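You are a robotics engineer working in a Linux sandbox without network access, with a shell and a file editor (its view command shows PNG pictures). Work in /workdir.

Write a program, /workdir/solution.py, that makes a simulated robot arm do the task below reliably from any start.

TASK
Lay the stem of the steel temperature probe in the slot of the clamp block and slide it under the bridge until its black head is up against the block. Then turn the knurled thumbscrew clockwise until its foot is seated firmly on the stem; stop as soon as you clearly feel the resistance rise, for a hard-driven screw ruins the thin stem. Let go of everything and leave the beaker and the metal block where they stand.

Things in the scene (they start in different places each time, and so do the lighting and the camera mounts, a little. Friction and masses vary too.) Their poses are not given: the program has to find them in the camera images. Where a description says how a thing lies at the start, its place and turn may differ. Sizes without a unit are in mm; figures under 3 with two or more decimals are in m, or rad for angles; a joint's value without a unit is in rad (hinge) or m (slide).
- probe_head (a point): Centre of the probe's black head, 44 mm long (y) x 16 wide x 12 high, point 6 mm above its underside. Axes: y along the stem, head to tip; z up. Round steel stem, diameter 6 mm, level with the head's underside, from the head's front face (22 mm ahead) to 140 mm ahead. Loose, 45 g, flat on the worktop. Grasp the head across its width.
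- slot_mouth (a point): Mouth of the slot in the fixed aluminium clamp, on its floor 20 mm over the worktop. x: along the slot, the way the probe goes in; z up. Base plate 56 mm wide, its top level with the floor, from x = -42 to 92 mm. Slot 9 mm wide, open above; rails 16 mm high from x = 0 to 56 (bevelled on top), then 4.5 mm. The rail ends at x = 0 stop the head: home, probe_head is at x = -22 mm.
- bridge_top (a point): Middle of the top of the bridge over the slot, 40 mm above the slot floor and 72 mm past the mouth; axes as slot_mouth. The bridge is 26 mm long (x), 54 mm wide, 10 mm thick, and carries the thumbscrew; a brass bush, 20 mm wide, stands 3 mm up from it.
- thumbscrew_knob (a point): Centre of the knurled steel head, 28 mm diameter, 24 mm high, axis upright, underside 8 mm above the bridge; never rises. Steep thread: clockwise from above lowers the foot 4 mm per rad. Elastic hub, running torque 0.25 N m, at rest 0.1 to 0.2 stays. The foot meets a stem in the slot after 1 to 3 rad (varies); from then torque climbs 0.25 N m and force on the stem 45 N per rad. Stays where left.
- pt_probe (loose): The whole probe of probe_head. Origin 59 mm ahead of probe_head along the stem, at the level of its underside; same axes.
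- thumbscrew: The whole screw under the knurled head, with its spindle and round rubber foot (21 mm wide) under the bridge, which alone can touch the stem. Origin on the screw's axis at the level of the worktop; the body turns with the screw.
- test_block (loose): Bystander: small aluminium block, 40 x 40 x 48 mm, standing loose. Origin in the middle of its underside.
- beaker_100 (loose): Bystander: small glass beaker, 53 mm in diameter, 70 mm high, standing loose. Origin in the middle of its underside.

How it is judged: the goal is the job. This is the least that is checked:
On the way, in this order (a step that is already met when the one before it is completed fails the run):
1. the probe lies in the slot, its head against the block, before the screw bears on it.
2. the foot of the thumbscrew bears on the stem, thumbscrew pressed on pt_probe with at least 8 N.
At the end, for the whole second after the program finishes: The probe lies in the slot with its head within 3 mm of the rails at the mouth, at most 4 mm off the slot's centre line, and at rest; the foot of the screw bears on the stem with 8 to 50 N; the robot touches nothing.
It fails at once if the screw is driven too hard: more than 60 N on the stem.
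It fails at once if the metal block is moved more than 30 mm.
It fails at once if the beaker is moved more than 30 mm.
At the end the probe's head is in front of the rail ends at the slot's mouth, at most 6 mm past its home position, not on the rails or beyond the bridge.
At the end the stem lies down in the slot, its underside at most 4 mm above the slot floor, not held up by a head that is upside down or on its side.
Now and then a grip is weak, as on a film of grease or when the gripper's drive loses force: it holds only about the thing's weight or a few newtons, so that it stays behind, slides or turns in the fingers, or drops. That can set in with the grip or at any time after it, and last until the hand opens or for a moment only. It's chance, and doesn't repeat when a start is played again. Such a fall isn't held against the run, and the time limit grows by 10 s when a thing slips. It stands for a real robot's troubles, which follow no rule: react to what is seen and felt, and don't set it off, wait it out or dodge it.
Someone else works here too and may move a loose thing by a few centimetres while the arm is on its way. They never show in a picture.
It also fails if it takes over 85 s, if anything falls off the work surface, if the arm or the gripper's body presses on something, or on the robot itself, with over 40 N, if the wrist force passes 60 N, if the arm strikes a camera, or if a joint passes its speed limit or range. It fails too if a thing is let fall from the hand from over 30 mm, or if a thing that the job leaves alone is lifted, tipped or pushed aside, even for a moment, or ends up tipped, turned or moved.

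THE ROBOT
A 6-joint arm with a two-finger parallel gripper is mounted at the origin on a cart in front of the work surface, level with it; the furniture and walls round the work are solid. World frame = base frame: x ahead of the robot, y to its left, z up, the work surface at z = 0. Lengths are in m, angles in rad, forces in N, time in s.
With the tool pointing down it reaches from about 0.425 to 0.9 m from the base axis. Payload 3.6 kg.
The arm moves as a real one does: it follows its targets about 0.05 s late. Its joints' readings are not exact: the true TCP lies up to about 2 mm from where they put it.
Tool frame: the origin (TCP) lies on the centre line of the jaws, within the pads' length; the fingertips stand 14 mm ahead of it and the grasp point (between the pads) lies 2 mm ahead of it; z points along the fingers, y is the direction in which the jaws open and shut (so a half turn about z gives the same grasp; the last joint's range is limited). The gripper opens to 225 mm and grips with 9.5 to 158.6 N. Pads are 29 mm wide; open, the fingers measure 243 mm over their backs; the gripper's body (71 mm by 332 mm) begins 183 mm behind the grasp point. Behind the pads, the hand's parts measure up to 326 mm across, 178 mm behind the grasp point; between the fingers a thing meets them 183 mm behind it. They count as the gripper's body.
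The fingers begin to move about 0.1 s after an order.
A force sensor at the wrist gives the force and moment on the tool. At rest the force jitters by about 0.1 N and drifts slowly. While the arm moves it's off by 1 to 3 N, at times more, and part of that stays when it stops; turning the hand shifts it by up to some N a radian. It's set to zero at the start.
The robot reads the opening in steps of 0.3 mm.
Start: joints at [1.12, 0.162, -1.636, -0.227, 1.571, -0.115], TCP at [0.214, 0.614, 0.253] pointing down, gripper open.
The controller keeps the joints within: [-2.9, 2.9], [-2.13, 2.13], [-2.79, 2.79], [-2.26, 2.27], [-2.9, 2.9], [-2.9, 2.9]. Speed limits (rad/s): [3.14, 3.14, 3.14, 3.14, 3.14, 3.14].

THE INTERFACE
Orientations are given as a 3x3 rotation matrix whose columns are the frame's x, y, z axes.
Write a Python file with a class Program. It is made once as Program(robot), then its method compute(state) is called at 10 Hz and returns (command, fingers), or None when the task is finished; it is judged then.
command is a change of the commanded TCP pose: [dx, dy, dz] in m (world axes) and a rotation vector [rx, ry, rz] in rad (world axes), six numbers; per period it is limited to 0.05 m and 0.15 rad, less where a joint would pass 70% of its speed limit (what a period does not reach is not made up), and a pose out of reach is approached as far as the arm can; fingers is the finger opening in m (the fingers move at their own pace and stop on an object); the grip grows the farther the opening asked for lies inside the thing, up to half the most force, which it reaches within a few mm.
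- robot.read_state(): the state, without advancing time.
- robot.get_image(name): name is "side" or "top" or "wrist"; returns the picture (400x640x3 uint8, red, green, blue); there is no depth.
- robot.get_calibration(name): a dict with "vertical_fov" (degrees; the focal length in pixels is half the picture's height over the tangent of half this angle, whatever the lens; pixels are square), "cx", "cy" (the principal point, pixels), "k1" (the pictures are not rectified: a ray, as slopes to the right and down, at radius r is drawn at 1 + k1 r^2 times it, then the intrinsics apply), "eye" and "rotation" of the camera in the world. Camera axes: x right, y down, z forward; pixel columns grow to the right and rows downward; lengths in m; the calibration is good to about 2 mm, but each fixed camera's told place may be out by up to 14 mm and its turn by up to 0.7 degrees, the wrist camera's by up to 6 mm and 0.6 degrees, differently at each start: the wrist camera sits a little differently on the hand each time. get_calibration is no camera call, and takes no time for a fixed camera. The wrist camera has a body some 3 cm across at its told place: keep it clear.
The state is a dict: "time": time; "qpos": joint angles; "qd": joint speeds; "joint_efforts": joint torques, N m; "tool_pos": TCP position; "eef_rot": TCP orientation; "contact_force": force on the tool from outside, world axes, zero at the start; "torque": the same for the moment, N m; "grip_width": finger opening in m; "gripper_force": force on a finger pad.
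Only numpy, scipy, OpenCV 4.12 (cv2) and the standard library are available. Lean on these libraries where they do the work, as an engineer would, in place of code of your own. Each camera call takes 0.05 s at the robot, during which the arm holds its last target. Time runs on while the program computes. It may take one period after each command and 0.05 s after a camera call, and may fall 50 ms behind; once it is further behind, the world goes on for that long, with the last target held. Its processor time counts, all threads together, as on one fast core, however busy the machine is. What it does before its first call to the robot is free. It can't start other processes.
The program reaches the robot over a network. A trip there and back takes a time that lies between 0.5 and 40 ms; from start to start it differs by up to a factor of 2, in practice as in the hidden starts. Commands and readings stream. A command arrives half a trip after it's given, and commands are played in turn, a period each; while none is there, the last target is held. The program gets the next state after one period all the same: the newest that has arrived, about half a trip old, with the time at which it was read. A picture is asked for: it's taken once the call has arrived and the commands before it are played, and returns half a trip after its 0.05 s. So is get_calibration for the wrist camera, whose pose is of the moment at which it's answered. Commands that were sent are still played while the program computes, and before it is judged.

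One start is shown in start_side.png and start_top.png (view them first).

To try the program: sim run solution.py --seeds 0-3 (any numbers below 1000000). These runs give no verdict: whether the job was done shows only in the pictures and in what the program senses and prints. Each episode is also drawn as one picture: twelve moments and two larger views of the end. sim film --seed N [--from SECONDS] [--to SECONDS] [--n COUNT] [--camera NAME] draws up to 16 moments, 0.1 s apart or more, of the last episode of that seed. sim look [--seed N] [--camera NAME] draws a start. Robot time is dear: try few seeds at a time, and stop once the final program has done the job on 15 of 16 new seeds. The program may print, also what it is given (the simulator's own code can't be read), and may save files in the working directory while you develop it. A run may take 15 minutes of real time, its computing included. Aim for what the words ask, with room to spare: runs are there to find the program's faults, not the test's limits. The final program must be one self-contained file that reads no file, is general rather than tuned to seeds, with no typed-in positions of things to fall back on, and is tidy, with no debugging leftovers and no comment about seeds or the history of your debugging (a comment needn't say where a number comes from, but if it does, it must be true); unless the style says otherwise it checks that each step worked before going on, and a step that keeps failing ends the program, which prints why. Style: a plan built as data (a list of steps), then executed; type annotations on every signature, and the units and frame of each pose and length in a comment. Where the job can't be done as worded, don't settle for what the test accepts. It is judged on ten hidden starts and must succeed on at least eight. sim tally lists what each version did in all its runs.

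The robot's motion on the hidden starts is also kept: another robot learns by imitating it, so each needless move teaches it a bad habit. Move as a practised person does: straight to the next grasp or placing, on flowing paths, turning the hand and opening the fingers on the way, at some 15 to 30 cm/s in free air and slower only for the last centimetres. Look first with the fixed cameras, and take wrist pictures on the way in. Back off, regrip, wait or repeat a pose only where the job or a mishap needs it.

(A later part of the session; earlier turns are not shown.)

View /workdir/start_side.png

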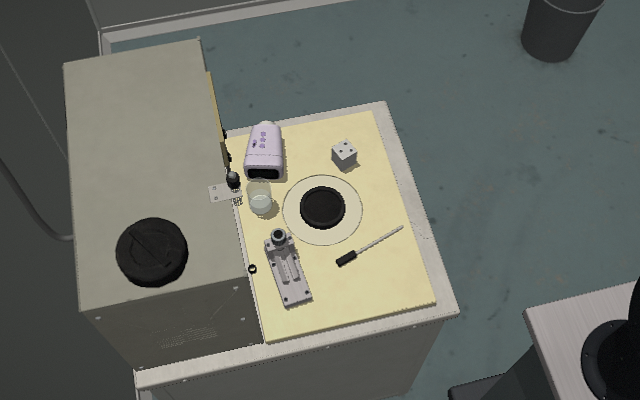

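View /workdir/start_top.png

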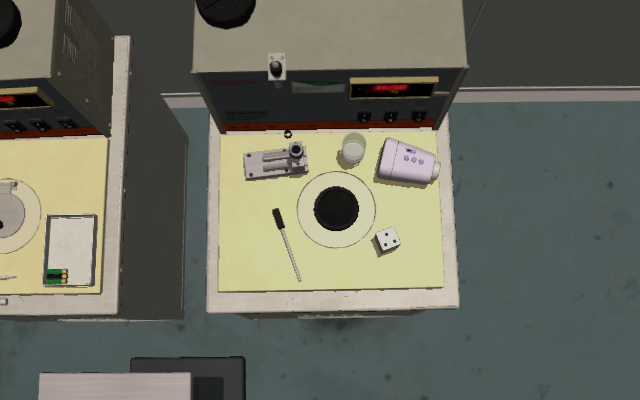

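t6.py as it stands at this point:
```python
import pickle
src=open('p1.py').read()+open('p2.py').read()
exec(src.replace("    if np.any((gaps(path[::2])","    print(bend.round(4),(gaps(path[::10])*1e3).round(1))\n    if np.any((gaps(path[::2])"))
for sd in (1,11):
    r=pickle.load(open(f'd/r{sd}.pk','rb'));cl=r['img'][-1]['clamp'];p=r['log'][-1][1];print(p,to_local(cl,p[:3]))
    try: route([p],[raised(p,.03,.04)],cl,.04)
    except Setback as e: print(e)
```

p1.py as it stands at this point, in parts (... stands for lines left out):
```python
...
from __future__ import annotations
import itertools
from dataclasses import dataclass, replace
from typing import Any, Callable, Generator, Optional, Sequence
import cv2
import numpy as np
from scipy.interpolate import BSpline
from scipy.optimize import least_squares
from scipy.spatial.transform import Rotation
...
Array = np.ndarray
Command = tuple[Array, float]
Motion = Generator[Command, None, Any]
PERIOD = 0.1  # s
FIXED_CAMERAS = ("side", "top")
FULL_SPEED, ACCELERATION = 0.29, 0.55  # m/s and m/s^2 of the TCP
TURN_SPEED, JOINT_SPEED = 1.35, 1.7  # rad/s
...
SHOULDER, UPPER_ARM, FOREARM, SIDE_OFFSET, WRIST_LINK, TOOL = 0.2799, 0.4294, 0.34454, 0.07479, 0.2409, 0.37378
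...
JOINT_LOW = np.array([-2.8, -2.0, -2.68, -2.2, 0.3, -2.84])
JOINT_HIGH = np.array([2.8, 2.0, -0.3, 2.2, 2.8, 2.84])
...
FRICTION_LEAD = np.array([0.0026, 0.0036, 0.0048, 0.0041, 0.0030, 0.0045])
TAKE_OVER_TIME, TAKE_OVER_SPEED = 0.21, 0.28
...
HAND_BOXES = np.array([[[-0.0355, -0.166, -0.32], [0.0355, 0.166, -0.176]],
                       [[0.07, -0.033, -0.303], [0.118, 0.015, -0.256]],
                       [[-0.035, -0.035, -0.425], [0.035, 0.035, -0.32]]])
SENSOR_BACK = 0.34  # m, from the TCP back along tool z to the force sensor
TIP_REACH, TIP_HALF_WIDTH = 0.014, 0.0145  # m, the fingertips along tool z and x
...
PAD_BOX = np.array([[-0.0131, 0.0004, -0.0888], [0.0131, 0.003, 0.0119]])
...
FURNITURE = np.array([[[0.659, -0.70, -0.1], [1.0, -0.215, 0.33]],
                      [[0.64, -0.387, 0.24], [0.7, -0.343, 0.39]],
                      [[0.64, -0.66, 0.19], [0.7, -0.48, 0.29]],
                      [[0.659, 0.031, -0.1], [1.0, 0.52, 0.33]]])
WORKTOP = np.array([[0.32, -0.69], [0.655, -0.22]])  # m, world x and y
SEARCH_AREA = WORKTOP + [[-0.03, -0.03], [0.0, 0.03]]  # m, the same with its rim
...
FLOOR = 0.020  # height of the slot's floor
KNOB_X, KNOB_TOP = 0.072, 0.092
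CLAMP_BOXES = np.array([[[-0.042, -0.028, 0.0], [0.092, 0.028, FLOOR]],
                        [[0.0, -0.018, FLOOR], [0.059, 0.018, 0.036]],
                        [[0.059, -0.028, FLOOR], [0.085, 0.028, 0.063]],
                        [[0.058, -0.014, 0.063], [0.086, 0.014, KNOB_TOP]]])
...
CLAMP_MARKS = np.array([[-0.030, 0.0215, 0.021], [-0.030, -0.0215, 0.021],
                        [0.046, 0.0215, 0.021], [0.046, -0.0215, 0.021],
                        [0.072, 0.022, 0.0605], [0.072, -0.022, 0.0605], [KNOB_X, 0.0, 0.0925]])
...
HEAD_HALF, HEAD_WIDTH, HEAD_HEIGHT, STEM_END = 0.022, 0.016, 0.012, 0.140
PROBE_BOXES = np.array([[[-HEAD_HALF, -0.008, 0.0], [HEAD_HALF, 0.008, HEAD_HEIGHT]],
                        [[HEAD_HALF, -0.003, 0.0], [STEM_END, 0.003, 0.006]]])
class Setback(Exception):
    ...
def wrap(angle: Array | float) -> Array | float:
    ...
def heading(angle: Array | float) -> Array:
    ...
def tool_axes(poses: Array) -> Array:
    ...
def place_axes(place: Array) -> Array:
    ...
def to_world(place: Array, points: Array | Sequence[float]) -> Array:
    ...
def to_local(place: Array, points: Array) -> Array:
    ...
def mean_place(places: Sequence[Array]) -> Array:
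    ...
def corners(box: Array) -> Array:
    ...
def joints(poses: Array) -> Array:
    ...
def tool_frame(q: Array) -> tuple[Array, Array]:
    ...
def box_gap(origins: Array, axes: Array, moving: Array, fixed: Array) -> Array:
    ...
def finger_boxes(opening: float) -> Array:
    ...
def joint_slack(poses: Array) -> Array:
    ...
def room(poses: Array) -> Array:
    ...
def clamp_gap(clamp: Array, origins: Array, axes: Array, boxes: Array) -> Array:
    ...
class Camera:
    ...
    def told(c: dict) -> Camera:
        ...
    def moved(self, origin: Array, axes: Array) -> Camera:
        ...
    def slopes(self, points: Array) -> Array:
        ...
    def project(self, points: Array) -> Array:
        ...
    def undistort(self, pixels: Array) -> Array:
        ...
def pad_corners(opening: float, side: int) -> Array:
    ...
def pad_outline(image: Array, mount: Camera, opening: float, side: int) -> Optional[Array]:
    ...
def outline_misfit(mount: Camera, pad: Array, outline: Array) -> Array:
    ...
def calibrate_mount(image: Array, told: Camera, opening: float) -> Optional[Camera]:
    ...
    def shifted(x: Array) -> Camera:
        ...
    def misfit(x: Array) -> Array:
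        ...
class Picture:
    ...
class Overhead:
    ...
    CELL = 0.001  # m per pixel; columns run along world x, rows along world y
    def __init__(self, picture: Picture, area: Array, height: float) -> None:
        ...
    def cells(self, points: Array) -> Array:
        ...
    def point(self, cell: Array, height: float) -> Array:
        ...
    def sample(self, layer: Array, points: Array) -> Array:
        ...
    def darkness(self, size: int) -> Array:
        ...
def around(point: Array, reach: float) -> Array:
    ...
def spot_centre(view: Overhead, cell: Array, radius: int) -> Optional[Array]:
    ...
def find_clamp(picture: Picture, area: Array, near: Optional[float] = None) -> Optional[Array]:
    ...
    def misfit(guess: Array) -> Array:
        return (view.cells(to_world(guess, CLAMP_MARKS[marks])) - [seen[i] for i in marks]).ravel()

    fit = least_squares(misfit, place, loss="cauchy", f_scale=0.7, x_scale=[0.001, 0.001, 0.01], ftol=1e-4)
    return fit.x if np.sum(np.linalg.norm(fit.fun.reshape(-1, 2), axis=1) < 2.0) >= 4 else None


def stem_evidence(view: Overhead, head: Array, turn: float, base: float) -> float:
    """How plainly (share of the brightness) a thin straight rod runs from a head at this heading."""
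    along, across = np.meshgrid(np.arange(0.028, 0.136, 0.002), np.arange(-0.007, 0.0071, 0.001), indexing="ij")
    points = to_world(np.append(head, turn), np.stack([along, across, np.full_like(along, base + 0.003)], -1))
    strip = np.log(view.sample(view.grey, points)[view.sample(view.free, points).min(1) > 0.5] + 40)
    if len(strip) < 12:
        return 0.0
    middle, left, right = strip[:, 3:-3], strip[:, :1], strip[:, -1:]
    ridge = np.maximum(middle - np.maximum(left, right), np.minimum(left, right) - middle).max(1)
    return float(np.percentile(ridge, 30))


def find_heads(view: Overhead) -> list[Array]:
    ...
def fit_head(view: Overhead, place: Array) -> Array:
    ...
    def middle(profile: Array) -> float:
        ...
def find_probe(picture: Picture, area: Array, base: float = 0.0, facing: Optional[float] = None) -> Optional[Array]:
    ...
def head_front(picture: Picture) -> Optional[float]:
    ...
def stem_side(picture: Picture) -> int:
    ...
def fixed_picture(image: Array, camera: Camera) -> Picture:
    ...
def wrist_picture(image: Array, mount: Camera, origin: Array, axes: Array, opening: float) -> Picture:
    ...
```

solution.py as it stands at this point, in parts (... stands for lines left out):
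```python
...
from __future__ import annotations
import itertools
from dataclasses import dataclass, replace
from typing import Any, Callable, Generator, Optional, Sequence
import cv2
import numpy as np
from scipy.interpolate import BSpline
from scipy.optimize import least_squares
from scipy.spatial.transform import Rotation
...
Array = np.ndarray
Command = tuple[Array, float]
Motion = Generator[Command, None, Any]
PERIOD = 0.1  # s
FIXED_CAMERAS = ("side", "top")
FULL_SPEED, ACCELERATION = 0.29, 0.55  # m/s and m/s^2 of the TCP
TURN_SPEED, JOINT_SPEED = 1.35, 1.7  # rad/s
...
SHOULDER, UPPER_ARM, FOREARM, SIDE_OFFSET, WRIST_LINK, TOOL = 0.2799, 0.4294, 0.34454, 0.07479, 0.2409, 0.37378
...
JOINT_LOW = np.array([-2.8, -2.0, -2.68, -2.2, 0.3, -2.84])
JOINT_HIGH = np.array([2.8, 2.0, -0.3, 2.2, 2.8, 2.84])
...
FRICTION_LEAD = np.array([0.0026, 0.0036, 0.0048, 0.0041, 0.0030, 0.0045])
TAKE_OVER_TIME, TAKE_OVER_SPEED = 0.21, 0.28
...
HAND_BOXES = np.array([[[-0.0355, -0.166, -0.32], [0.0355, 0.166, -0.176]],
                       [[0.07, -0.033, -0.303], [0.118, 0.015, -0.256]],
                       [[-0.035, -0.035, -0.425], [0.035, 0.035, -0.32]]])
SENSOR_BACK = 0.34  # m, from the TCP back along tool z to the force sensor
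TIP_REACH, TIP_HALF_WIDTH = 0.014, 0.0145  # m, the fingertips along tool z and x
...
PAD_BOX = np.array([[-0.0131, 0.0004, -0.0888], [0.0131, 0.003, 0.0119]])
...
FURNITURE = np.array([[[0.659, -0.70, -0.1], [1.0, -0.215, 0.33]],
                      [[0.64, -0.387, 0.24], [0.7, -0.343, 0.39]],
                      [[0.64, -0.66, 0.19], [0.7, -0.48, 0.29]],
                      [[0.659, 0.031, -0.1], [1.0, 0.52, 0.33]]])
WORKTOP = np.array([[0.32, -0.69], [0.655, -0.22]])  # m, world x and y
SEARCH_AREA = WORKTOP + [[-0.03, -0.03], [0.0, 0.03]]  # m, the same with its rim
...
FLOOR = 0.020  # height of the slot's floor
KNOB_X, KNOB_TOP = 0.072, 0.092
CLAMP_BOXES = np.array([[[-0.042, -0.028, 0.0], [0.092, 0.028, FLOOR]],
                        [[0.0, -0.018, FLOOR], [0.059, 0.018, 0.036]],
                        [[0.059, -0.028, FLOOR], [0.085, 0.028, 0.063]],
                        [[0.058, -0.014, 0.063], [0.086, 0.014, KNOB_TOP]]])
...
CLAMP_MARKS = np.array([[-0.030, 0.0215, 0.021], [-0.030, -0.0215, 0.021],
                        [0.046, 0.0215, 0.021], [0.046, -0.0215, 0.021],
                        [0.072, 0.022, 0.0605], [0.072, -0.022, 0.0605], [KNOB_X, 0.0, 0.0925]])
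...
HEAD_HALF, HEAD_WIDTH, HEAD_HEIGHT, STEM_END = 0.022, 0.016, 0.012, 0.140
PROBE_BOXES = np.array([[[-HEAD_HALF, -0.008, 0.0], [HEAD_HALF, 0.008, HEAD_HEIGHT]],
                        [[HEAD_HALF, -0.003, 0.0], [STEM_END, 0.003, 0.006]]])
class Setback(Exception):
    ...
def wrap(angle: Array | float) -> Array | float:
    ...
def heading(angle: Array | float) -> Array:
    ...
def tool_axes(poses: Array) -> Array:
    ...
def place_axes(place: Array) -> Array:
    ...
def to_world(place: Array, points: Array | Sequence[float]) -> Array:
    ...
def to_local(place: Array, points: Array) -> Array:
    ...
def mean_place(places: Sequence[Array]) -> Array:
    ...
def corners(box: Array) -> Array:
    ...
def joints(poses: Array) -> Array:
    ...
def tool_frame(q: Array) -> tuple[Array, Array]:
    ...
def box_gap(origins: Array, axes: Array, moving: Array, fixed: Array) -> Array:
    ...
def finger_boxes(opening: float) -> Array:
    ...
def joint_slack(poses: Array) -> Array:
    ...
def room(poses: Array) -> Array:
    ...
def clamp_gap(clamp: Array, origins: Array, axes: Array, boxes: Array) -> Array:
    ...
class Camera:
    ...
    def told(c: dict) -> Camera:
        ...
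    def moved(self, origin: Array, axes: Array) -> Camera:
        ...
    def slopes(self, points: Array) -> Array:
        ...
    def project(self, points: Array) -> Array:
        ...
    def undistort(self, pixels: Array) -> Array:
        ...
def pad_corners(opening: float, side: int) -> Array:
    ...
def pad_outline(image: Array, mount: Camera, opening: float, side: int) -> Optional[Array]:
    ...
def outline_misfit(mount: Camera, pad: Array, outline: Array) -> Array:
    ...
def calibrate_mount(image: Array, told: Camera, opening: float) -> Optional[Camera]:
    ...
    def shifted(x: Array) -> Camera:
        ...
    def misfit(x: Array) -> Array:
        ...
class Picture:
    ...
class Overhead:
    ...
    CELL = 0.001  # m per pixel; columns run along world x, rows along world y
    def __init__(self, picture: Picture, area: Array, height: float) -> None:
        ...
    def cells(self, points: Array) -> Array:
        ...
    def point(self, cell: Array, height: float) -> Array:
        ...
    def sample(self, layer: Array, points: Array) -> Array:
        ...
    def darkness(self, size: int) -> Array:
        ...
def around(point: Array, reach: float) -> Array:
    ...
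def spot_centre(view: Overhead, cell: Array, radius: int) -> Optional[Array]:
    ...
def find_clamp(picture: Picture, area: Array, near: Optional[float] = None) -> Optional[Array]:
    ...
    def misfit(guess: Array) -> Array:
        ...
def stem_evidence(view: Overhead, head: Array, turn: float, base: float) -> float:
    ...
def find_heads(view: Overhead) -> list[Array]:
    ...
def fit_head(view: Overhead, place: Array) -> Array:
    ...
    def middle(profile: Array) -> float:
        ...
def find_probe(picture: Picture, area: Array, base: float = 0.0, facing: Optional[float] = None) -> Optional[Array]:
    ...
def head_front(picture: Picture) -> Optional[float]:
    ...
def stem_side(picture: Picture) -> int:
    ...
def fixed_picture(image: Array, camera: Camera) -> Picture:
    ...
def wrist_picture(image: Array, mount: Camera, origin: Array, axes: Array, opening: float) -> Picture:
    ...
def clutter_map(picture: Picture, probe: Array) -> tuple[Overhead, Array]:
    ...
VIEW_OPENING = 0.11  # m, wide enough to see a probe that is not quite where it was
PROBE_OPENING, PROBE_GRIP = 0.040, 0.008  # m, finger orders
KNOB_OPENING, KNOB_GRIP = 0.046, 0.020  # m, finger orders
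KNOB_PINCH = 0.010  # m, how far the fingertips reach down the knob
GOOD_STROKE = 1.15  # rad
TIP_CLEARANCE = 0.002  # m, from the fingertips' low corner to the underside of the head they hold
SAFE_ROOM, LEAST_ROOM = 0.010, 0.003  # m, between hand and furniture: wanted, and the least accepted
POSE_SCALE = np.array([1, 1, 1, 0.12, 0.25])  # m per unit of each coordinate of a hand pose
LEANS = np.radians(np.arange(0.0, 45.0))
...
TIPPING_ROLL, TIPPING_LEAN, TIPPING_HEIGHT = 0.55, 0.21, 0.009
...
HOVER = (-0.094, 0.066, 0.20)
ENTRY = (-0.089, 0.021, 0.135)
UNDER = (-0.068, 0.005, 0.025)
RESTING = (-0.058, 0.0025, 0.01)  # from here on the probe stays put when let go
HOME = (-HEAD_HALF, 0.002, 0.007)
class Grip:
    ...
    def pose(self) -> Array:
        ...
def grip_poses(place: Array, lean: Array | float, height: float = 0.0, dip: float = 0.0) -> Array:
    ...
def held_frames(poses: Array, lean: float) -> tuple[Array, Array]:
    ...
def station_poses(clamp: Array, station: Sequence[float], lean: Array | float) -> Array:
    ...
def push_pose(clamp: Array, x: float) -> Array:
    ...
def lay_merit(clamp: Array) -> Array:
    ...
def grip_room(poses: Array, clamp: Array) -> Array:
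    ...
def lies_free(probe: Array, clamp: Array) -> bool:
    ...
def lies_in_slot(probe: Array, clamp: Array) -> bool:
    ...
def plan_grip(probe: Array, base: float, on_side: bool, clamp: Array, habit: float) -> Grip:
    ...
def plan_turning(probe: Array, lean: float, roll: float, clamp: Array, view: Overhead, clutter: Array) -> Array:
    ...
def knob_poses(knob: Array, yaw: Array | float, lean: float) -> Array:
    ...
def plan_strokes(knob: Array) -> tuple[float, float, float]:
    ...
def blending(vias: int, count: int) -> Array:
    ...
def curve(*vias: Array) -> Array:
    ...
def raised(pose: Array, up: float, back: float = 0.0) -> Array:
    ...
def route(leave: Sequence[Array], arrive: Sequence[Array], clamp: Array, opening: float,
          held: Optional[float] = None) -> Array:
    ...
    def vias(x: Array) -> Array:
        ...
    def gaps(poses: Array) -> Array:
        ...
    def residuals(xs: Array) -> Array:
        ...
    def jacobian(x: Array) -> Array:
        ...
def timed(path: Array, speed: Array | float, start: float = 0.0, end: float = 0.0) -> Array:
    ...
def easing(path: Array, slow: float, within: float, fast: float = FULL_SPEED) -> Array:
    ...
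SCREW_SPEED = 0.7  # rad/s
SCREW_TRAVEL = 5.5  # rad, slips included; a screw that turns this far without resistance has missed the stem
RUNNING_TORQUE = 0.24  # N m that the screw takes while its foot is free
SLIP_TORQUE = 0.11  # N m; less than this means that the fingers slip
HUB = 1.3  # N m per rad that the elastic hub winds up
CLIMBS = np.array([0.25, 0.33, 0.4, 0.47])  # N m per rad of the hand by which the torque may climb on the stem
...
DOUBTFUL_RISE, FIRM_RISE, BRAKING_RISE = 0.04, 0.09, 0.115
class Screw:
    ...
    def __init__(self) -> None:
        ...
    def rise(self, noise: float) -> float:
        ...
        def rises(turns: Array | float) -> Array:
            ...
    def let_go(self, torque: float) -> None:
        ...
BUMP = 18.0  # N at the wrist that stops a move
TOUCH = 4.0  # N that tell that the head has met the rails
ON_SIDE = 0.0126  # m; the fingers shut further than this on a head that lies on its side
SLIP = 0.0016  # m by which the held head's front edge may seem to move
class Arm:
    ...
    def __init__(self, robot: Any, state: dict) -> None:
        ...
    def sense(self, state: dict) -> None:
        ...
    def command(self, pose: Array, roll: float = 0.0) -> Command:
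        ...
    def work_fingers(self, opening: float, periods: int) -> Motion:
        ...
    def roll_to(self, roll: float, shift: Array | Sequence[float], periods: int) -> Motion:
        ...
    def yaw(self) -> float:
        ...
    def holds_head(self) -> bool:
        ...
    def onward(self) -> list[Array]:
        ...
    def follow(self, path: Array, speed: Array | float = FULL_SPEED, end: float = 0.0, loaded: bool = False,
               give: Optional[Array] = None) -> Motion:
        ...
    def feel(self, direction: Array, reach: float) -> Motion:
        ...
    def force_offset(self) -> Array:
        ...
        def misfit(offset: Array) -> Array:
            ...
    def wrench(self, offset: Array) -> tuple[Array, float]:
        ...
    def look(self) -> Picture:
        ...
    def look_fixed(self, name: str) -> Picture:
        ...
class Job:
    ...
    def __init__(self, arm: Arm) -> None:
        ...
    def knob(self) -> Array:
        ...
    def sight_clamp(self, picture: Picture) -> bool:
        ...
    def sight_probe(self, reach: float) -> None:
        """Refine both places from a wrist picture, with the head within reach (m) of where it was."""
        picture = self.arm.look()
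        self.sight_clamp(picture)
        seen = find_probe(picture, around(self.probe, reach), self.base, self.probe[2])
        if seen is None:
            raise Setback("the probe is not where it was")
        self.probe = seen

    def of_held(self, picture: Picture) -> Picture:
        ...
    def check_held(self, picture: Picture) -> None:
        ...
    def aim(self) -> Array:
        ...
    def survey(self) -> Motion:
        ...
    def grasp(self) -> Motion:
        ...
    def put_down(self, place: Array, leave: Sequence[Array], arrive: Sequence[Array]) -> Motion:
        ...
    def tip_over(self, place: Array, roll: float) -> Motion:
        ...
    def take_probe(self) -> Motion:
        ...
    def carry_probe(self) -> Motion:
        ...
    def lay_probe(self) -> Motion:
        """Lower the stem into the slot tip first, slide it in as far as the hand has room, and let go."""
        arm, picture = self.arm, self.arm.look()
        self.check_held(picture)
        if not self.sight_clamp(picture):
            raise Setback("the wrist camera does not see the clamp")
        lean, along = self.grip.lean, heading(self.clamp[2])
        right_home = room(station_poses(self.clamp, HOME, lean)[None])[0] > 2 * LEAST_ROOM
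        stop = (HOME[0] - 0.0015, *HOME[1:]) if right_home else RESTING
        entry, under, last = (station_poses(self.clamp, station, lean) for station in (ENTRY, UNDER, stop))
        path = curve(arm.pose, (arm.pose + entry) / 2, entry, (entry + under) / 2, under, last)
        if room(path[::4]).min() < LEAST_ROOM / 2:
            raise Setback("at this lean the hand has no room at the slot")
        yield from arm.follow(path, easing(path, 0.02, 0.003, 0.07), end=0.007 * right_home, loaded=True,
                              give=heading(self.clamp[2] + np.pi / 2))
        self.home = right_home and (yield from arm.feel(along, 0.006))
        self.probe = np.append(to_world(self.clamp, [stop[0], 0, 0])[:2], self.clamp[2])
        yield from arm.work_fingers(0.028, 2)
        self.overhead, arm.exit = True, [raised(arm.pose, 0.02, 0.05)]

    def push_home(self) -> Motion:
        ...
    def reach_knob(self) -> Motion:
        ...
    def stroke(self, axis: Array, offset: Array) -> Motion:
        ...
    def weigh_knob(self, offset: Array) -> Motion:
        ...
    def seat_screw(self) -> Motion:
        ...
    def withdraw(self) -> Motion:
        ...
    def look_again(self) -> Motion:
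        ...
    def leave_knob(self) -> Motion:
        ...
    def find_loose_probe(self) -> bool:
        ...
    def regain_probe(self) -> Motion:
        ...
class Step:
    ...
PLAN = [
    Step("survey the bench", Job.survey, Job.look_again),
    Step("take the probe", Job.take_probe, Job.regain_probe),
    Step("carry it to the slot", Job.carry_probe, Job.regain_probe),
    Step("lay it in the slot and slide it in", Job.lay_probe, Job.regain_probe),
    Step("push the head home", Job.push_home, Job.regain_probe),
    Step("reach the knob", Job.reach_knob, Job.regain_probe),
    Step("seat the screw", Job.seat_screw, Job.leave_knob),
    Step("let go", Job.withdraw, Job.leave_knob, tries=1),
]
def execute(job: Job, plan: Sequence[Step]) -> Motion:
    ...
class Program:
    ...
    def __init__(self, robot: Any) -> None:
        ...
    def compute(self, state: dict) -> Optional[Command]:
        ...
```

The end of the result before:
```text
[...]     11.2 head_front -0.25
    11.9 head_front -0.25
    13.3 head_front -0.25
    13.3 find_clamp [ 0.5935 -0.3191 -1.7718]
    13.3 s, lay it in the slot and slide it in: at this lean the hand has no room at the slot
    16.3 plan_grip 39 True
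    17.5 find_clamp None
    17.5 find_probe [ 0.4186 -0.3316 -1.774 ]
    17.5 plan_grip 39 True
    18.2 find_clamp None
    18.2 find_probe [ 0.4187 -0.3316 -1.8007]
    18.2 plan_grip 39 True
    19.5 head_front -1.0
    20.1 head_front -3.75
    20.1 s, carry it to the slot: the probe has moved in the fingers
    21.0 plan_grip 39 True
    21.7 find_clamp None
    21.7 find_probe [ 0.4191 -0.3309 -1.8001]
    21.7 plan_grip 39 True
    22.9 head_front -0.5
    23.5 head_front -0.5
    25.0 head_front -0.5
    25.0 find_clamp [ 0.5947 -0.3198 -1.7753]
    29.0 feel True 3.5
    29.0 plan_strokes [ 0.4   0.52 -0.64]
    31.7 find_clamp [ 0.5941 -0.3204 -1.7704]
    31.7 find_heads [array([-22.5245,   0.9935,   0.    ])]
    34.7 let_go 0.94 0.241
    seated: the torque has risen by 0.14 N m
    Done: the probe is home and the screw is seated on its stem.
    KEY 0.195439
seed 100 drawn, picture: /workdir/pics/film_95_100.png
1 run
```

```bash
cd /workdir; cat > t7.py <<'E'
import pickle
exec(open('p1.py').read()+open('p2.py').read())
np.set_printoptions(precision=1,suppress=True,linewidth=200)
r=pickle.load(open('d/r100.pk','rb'))
for cl in (r['img'][3]['clamp'],r['img'][-1]['clamp']):
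    print((cl*1e3).round(1));print(np.degrees(LEANS[30:]))
    for s in (HOVER,ENTRY,UNDER,RESTING,HOME):
        P=station_poses(cl,s,LEANS[30:]);print(room(P)*1e3,[int(np.argmin([box_gap(P[k:k+1,:3],tool_axes(P[k:k+1]),HAND_BOXES[i:i+1],FURNITURE[j:j+1])[0] for i in range(3) for j in range(4)])) for k in(5,11)],joint_slack(P)[[5,11]]*100)
E
python3 t7.py; python3 - <<'E'
import pickle,cv2,numpy as np
r=pickle.load(open('/workdir/d/r100.pk','rb'));I=[k['im'][...,::-1] for k in r['img'][3:9]]
cv2.imwrite('/workdir/m.png',np.vstack([np.hstack(I[:3]),np.hstack(I[3:])]))
E
```

View /workdir/m.png

```text
[  590.   -331.4 -1764.9]
[30. 31. 32. 33. 34. 35. 36. 37. 38. 39. 40. 41. 42. 43. 44.]
[-29.9 -26.5 -23.2 -19.8 -16.5 -13.2  -9.9  -6.5  -3.2   0.    3.3   6.6   9.8  13.1  16.3] [0, 0] [70.5 70.1]
[-22.  -18.7 -15.4 -12.1  -8.8  -5.5  -2.2   1.1   4.3   7.5  10.8  14.   17.1  20.3  23.4] [0, 0] [65.3 65.7]
[-21.5 -18.2 -15.  -11.8  -8.5  -5.3  -2.2   1.    4.1   7.2  10.3   7.6   0.3  -7.  -14.2] [0, 11] [63.3 58.1]
[-28.5 -25.2 -22.  -18.8 -15.6 -12.4  -9.2  -6.1  -3.    0.1   3.2   6.2  -0.3  -7.7 -15.1] [0, 0] [62.8 56.6]
[-63.2 -60.  -56.7 -53.5 -50.3 -47.2 -44.  -40.9 -37.8 -34.7 -31.6 -28.6 -25.6 -22.6 -19.6] [0, 0] [61.5 56.2]
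[  594.1  -320.4 -1770.4]
[30. 31. 32. 33. 34. 35. 36. 37. 38. 39. 40. 41. 42. 43. 44.]
[-19.9 -16.6 -13.2  -9.9  -6.5  -3.2   0.1   3.4   6.7  10.   13.3  16.5  19.8  23.   26.2] [0, 0] [72. 72.]
[-12.1  -8.8  -5.4  -2.1   1.2   4.5   7.7  11.   14.2  17.5  20.7  23.9  27.1  22.5  15.9] [0, 0] [66.9 67.6]
[-11.5  -8.3  -5.   -1.8   1.4   4.6   7.8  10.9  14.1  12.9   5.7  -1.4  -8.5 -15.6 -22.8] [0, 11] [65.1 58.2]
[-18.5 -15.2 -12.   -8.8  -5.6  -2.4   0.7   3.8   7.   10.    5.6  -1.7  -9.  -16.3 -23.5] [0, 11] [64.4 56.7]
[-53.2 -50.  -46.7 -43.5 -40.3 -37.2 -34.  -30.9 -27.8 -24.7 -21.6 -18.6 -15.6 -12.6  -9.6] [0, 0] [62.8 56.2]
```

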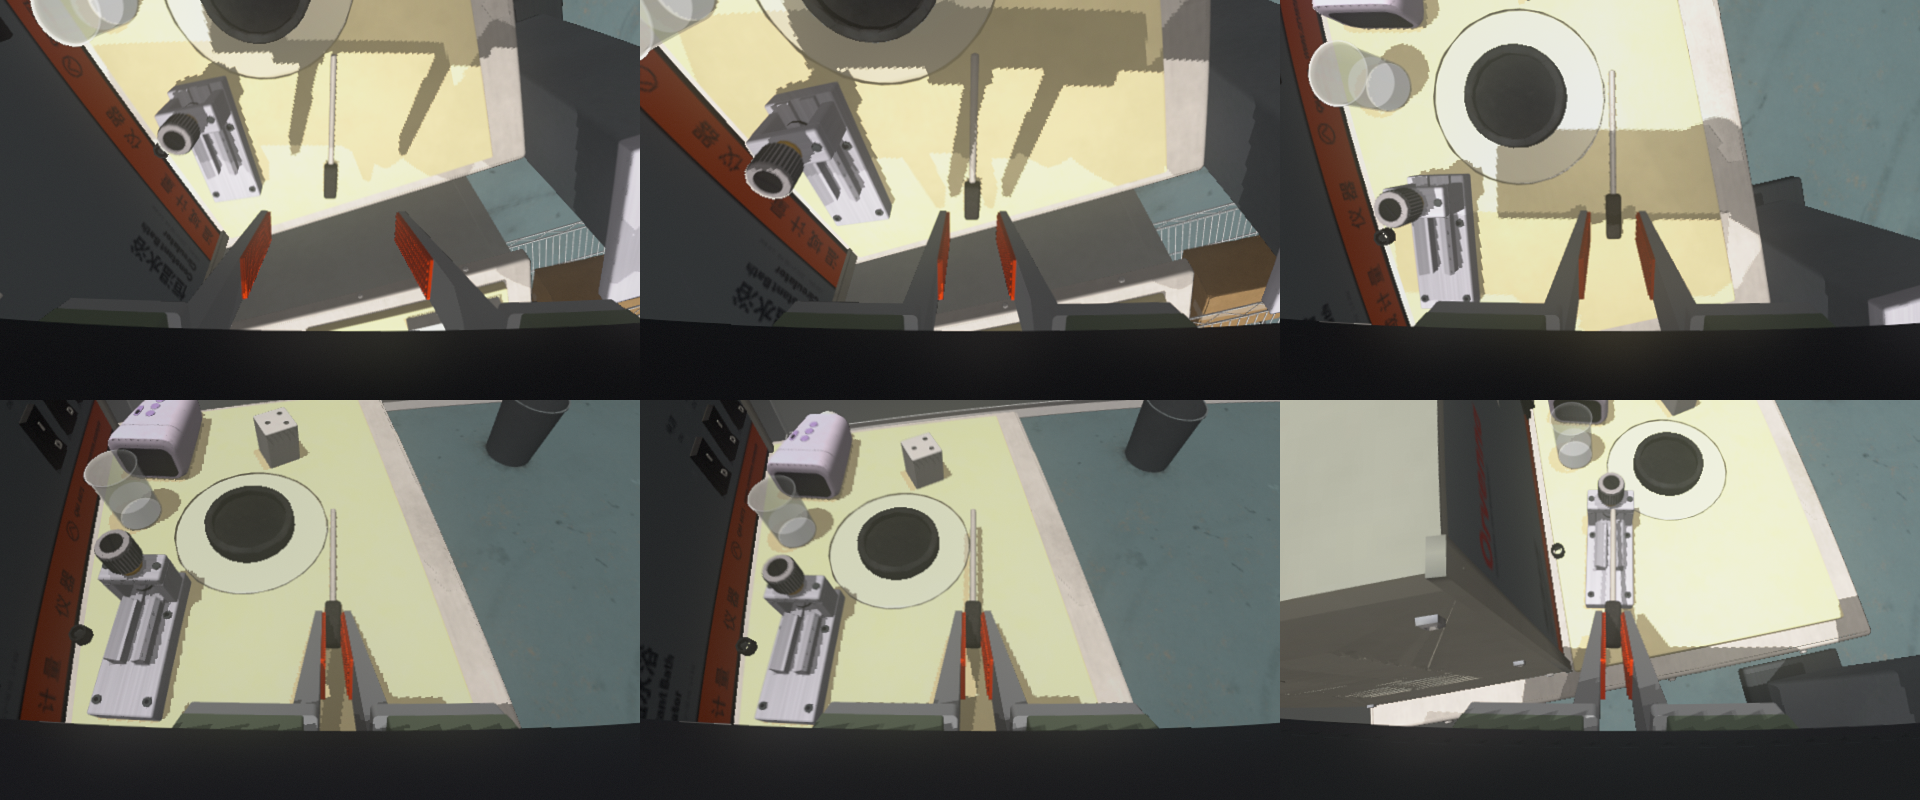

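```bash
cd /workdir; cat > t8.py <<'E'
import pickle,glob,sys,time
exec(open('p1.py').read()+open('p2.py').read())
np.set_printoptions(precision=1,suppress=True,linewidth=200)
def pics(sd):
    r=pickle.load(open(f'd/r{sd}.pk','rb'));m,tm=(Camera(**x) for x in r['mount'])
    for k in r['img'][3:-3]:
        if k['name']!='wrist' or 'cal' not in k: continue
        told=Camera.told(k['cal']);axes=told.axes@tm.axes.T;o=told.eye-axes@tm.eye;st=k['st']
        back=Rotation.from_matrix(st['eef_rot']@axes.T).as_rotvec()
        yield k,wrist_picture(k['im'],m,o+.7*(st['tool_pos']-o),Rotation.from_rotvec(.7*back).as_matrix()@axes,st['grip_width']),r['img'][3]['clamp'],r['img'][-1]['clamp']
if __name__=='__main__':
  I=[];n=0;ok=0;T=[]
  for sd in (0,1,2,3,4,5,8,10,11,14,15,19,21,22,23,100):
    out=[]
    for k,p,c0,c in pics(sd):
        if k['st']['grip_width']<.03: 
            if k['st']['time']>8: break
            continue
        t=time.process_time();s=find_clamp(p,around(to_world(c0,[.025,0,0]),.14),c0[2]);T.append(time.process_time()-t)
        px=p.camera.project(to_world(c,CLAMP_MARKS)).round().astype(int);vis=sum(0<=x<640 and 0<=y<400 and p.free[y,x]>0 for x,y in px)
        out.append(f"{vis}:{None if s is None else (s-c)*1e3}");n+=1;ok+=s is not None
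        if s is None and vis>=4:
            v=Overhead(p,around(to_world(c0,[.025,0,0]),.14),.021);im=cv2.cvtColor((v.grey*v.free).astype('u1'),8)
            for q in v.cells(to_world(c,CLAMP_MARKS)): cv2.circle(im,tuple(q.round().astype(int).tolist()),7,(0,0,255))
            I.append(im[:280,:280])
    print(sd,(c0-c)*1e3,*out)
  print(ok,n,np.max(T));I=I[:24];I+=[np.zeros((280,280,3),'u1')]*(-len(I)%6+6*(not I));cv2.imwrite('m.png',np.vstack([np.hstack(I[i:i+6]) for i in range(0,len(I),6)]))
E
python3 t8.py
```

View /workdir/m.png

```text
0 [-0.   4.5 -0.7] 2:None 0:None 7:[0. 0. 0.]
1 [-7.7  6.5 -0.2] 5:None 1:None
2 [15.3 10.5 -0.1] 7:[-0.1  0.9 -0.6] 7:None
3 [ 1.7 -6.9 -1.2] 7:[-0.3  0.5  0.8] 7:[ 0.3 -0.4  4.5]
4 [-8.   1.2 -2.6] 2:None 1:None 6:None
5 [-1.6 -1.1 -2.3] 5:[  1.   -0.7 -11. ] 7:None
8 [ -2.9 -13.    2.4] 5:None 0:None 2:None
10 [-2.5 12.2  1.5] 5:None 6:None 7:[-0.5  0.4  1.5]
11 [-1.3 -2.7  9.2] 7:[-0.1  1.2 -1.1] 7:[ 0.1  1.1 -5.1]
14 [2.5 6.  6.2] 7:[-0.3 -0.   3.5] 3:None 6:[  1.   -0.2 -23.6]
15 [-4.7  7.7  7. ] 7:[-1.3  0.4  0.6] 7:[-0.6 -0.4  1.3]
19 [10.8  9.7  5.1] 5:None 3:None 5:None
21 [0.2 7.5 3.6] 3:None 2:None 5:[  1.7  -0.8 -17.1]
22 [-5.8 -1.7  0.3] 3:None 2:None 7:[-1.5  1.   0.9]
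23 [-2.1 -6.9  1. ] 7:[0.5 1.7 1.3] 7:[-0.5  1.7  1.5] 5:None
100 [ -4.1 -11.    5.5] 7:None 7:None 7:None
16 42 0.012023119999999832
```

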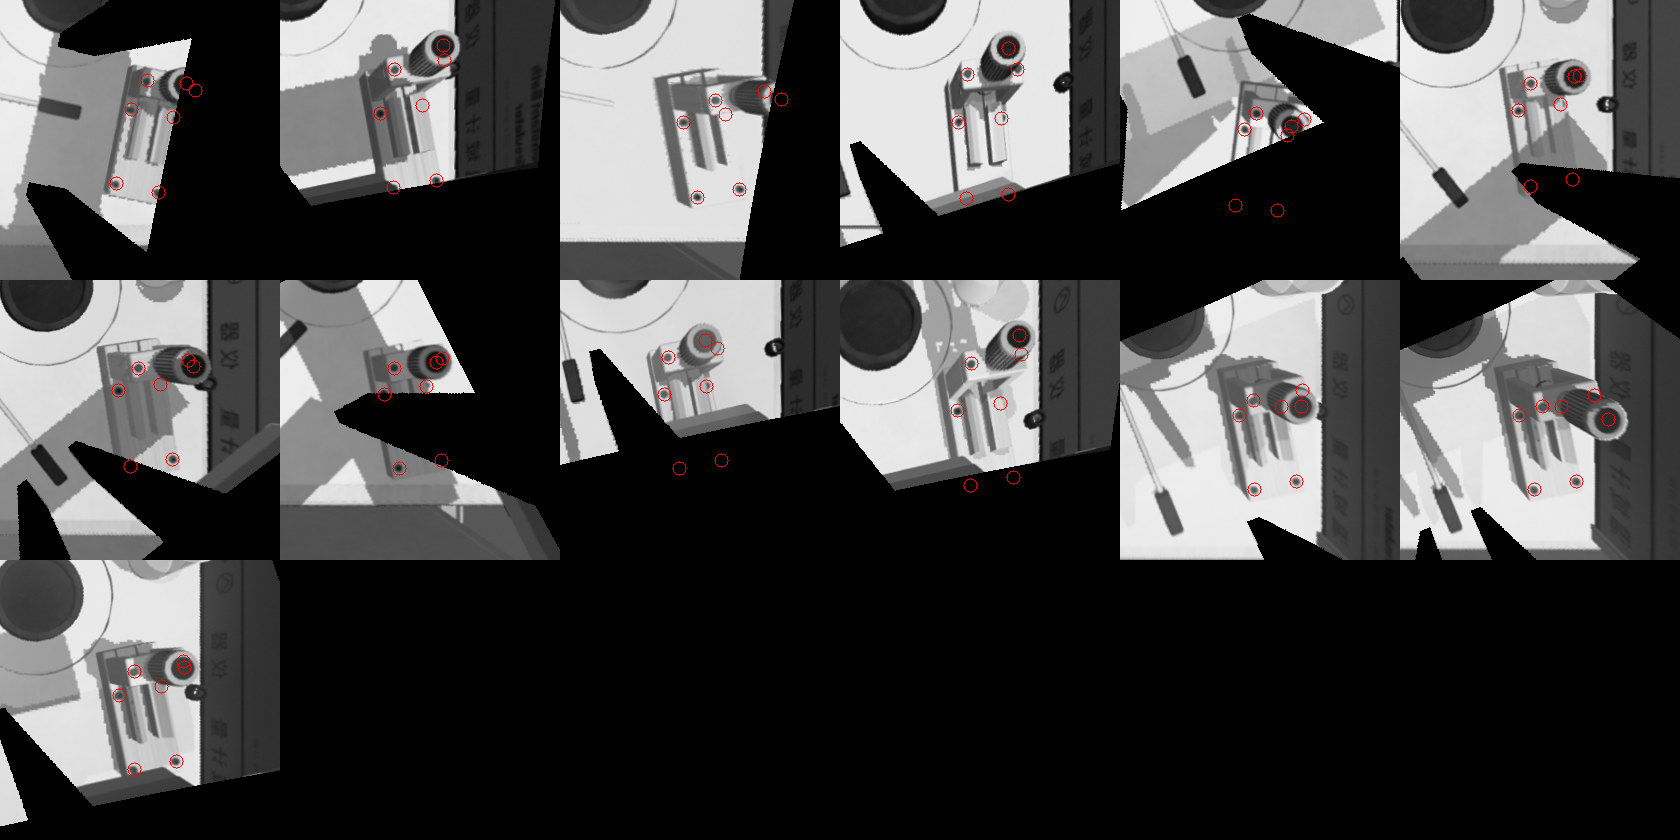

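```bash
cd /workdir; python3 - <<'E'
def sub(f,a,b):
    s=open(f).read();assert s.count(a)==1,a
    open(f,'w').write(s.replace(a,b))
sub('p1.py','''def stem_evidence(''','''def shift_clamp(picture: Picture, place: Array) -> Array:
    """A rough place of the clamp moved onto its bolts, if at least three show in a slanting picture."""
    view = Overhead(picture, around(to_world(place, [0.025, 0, 0]), 0.14), CLAMP_MARKS[0, 2])
    steps = np.arange(-0.022, 0.0221, 0.001)
    shifts = np.stack(np.meshgrid(steps, steps, [0.0]), -1).reshape(-1, 3)
    bolts = to_world(place, CLAMP_MARKS[:6]) + shifts[:, None]
    scores = np.minimum(view.sample(cv2.GaussianBlur(view.darkness(11), (0, 0), 2.0), bolts), 0.3).sum(1)
    for best in np.argsort(-scores)[:20:4]:
        spots = [(cell, spot_centre(view, cell, 4)) for cell in view.cells(bolts[best])]
        if sum(seen is not None and np.linalg.norm(seen - cell) < 2.0 for cell, seen in spots) >= 3:
            return place + shifts[best]
    return place


def stem_evidence(''')
E
sed -i 's/s=find_clamp(p,around(to_world(c0,\[.025,0,0\]),.14),c0\[2\])/s=shift_clamp(p,c0);s=None if s is c0 else s/' t8.py; python3 t8.py
```

```text
0 [-0.   4.5 -0.7] 2:None 0:None 7:[-1.   0.5 -0.7]
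1 [-7.7  6.5 -0.2] 5:[-1.7 -0.5 -0.2] 1:None
2 [15.3 10.5 -0.1] 7:[-0.7  1.5 -0.1] 7:None
3 [ 1.7 -6.9 -1.2] 7:None 7:[-0.3 -0.9 -1.2]
4 [-8.   1.2 -2.6] 2:None 1:None 6:[ 0.  -1.8 -2.6]
5 [-1.6 -1.1 -2.3] 5:[ 0.4 -2.1 -2.3] 7:[ 1.4 -1.1 -2.3]
8 [ -2.9 -13.    2.4] 5:None 0:None 2:None
10 [-2.5 12.2  1.5] 5:None 6:[0.5 1.2 1.5] 7:[0.5 0.2 1.5]
11 [-1.3 -2.7  9.2] 7:[-0.3  2.3  9.2] 7:[-1.3  2.3  9.2]
14 [2.5 6.  6.2] 7:[-0.5  2.   6.2] 3:[-1.5  1.   6.2] 6:[-0.5 -1.   6.2]
15 [-4.7  7.7  7. ] 7:[-1.7  1.7  7. ] 7:[-1.7 -1.3  7. ]
19 [10.8  9.7  5.1] 5:None 3:[ 0.8 -0.3  5.1] 5:None
21 [0.2 7.5 3.6] 3:None 2:None 5:None
22 [-5.8 -1.7  0.3] 3:None 2:None 7:[-0.8  1.3  0.3]
23 [-2.1 -6.9  1. ] 7:[-0.1  3.1  1. ] 7:[-0.1  3.1  1. ] 5:None
100 [ -4.1 -11.    5.5] 7:None 7:[0.9 1.  5.5] 7:None
21 42 0.01164523900000014
```

```bash
cd /workdir; python3 - <<'E'
s=open('p3.py').read()
a="""        self.sight_clamp(picture)
        seen = find_probe("""
assert s.count(a)==1
open('p3.py','w').write(s.replace(a,"""        if not self.sight_clamp(picture):
            self.clamp = shift_clamp(picture, self.clamp)
        seen = find_probe("""))
E
cat p1.py p2.py p3.py > solution.py; sim run solution.py --seeds 104-109
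```

```text
seed 104: ran (37.01 s, 0.17 s of it while the program computed)
  peaks (forces smoothed over 0.04 s; joint_speed as a share of its limit): {'wrist_N': 15.26, 'joint_speed': 0.54}
  printed:
    5.1 s, take the probe: the probe is not where it was
    8.0 s, take the probe: the probe is not where it was
    seated: the torque has risen by 0.16 N m
    Done: the probe is home and the screw is seated on its stem.
seed 105: ran (27.12 s, 0.14 s of it while the program computed)
  peaks (forces smoothed over 0.04 s; joint_speed as a share of its limit): {'wrist_N': 13.13, 'joint_speed': 0.53}; upsets: ['pt_probe was moved 29 mm at 4.1 s']
  printed:
    seated: the torque has risen by 0.11 N m
    Done: the probe is home and the screw is seated on its stem.
seed 106: ran (17.75 s, 0.12 s of it while the program computed)
  peaks (forces smoothed over 0.04 s; joint_speed as a share of its limit): {'wrist_N': 4.84, 'joint_speed': 0.42}
  printed:
    10.0 s, take the probe: the probe is not where it was
    12.2 s, take the probe: the probe is not where it was
    14.2 s, take the probe: the probe is not where it was
    16.4 s, take the probe: the probe is not where it was
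    Stopped: could not take the probe.
seed 107: ran (30.61 s, 0.19 s of it while the program computed)
  peaks (forces smoothed over 0.04 s; joint_speed as a share of its limit): {'wrist_N': 21.07, 'joint_speed': 0.53}
  printed:
    seated: the torque has risen by 0.16 N m
    Done: the probe is home and the screw is seated on its stem.
seed 108: ran (39.74 s, 0.28 s of it while the program computed)
  peaks (forces smoothed over 0.04 s; joint_speed as a share of its limit): {'wrist_N': 17.94, 'joint_speed': 0.54}; upsets: ['pt_probe was moved 27 mm at 3.9 s']
  printed:
    10.4 s, lay it in the slot and slide it in: the probe has moved in the fingers
    seated: the torque has risen by 0.13 N m
    Done: the probe is home and the screw is seated on its stem.
seed 109: ran (21.65 s, 0.12 s of it while the program computed)
  peaks (forces smoothed over 0.04 s; joint_speed as a share of its limit): {'wrist_N': 8.34, 'joint_speed': 0.43}
  printed:
    seated: the torque has risen by 0.12 N m
    Done: the probe is home and the screw is seated on its stem.
seed 104 drawn, picture: /workdir/pics/film_101_104.png
seed 105 drawn, picture: /workdir/pics/film_101_105.png
seed 106 drawn, picture: /workdir/pics/film_101_106.png
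seed 107 drawn, picture: /workdir/pics/film_101_107.png
seed 108 drawn, picture: /workdir/pics/film_101_108.png
seed 109 drawn, picture: /workdir/pics/film_101_109.png
6 run
```

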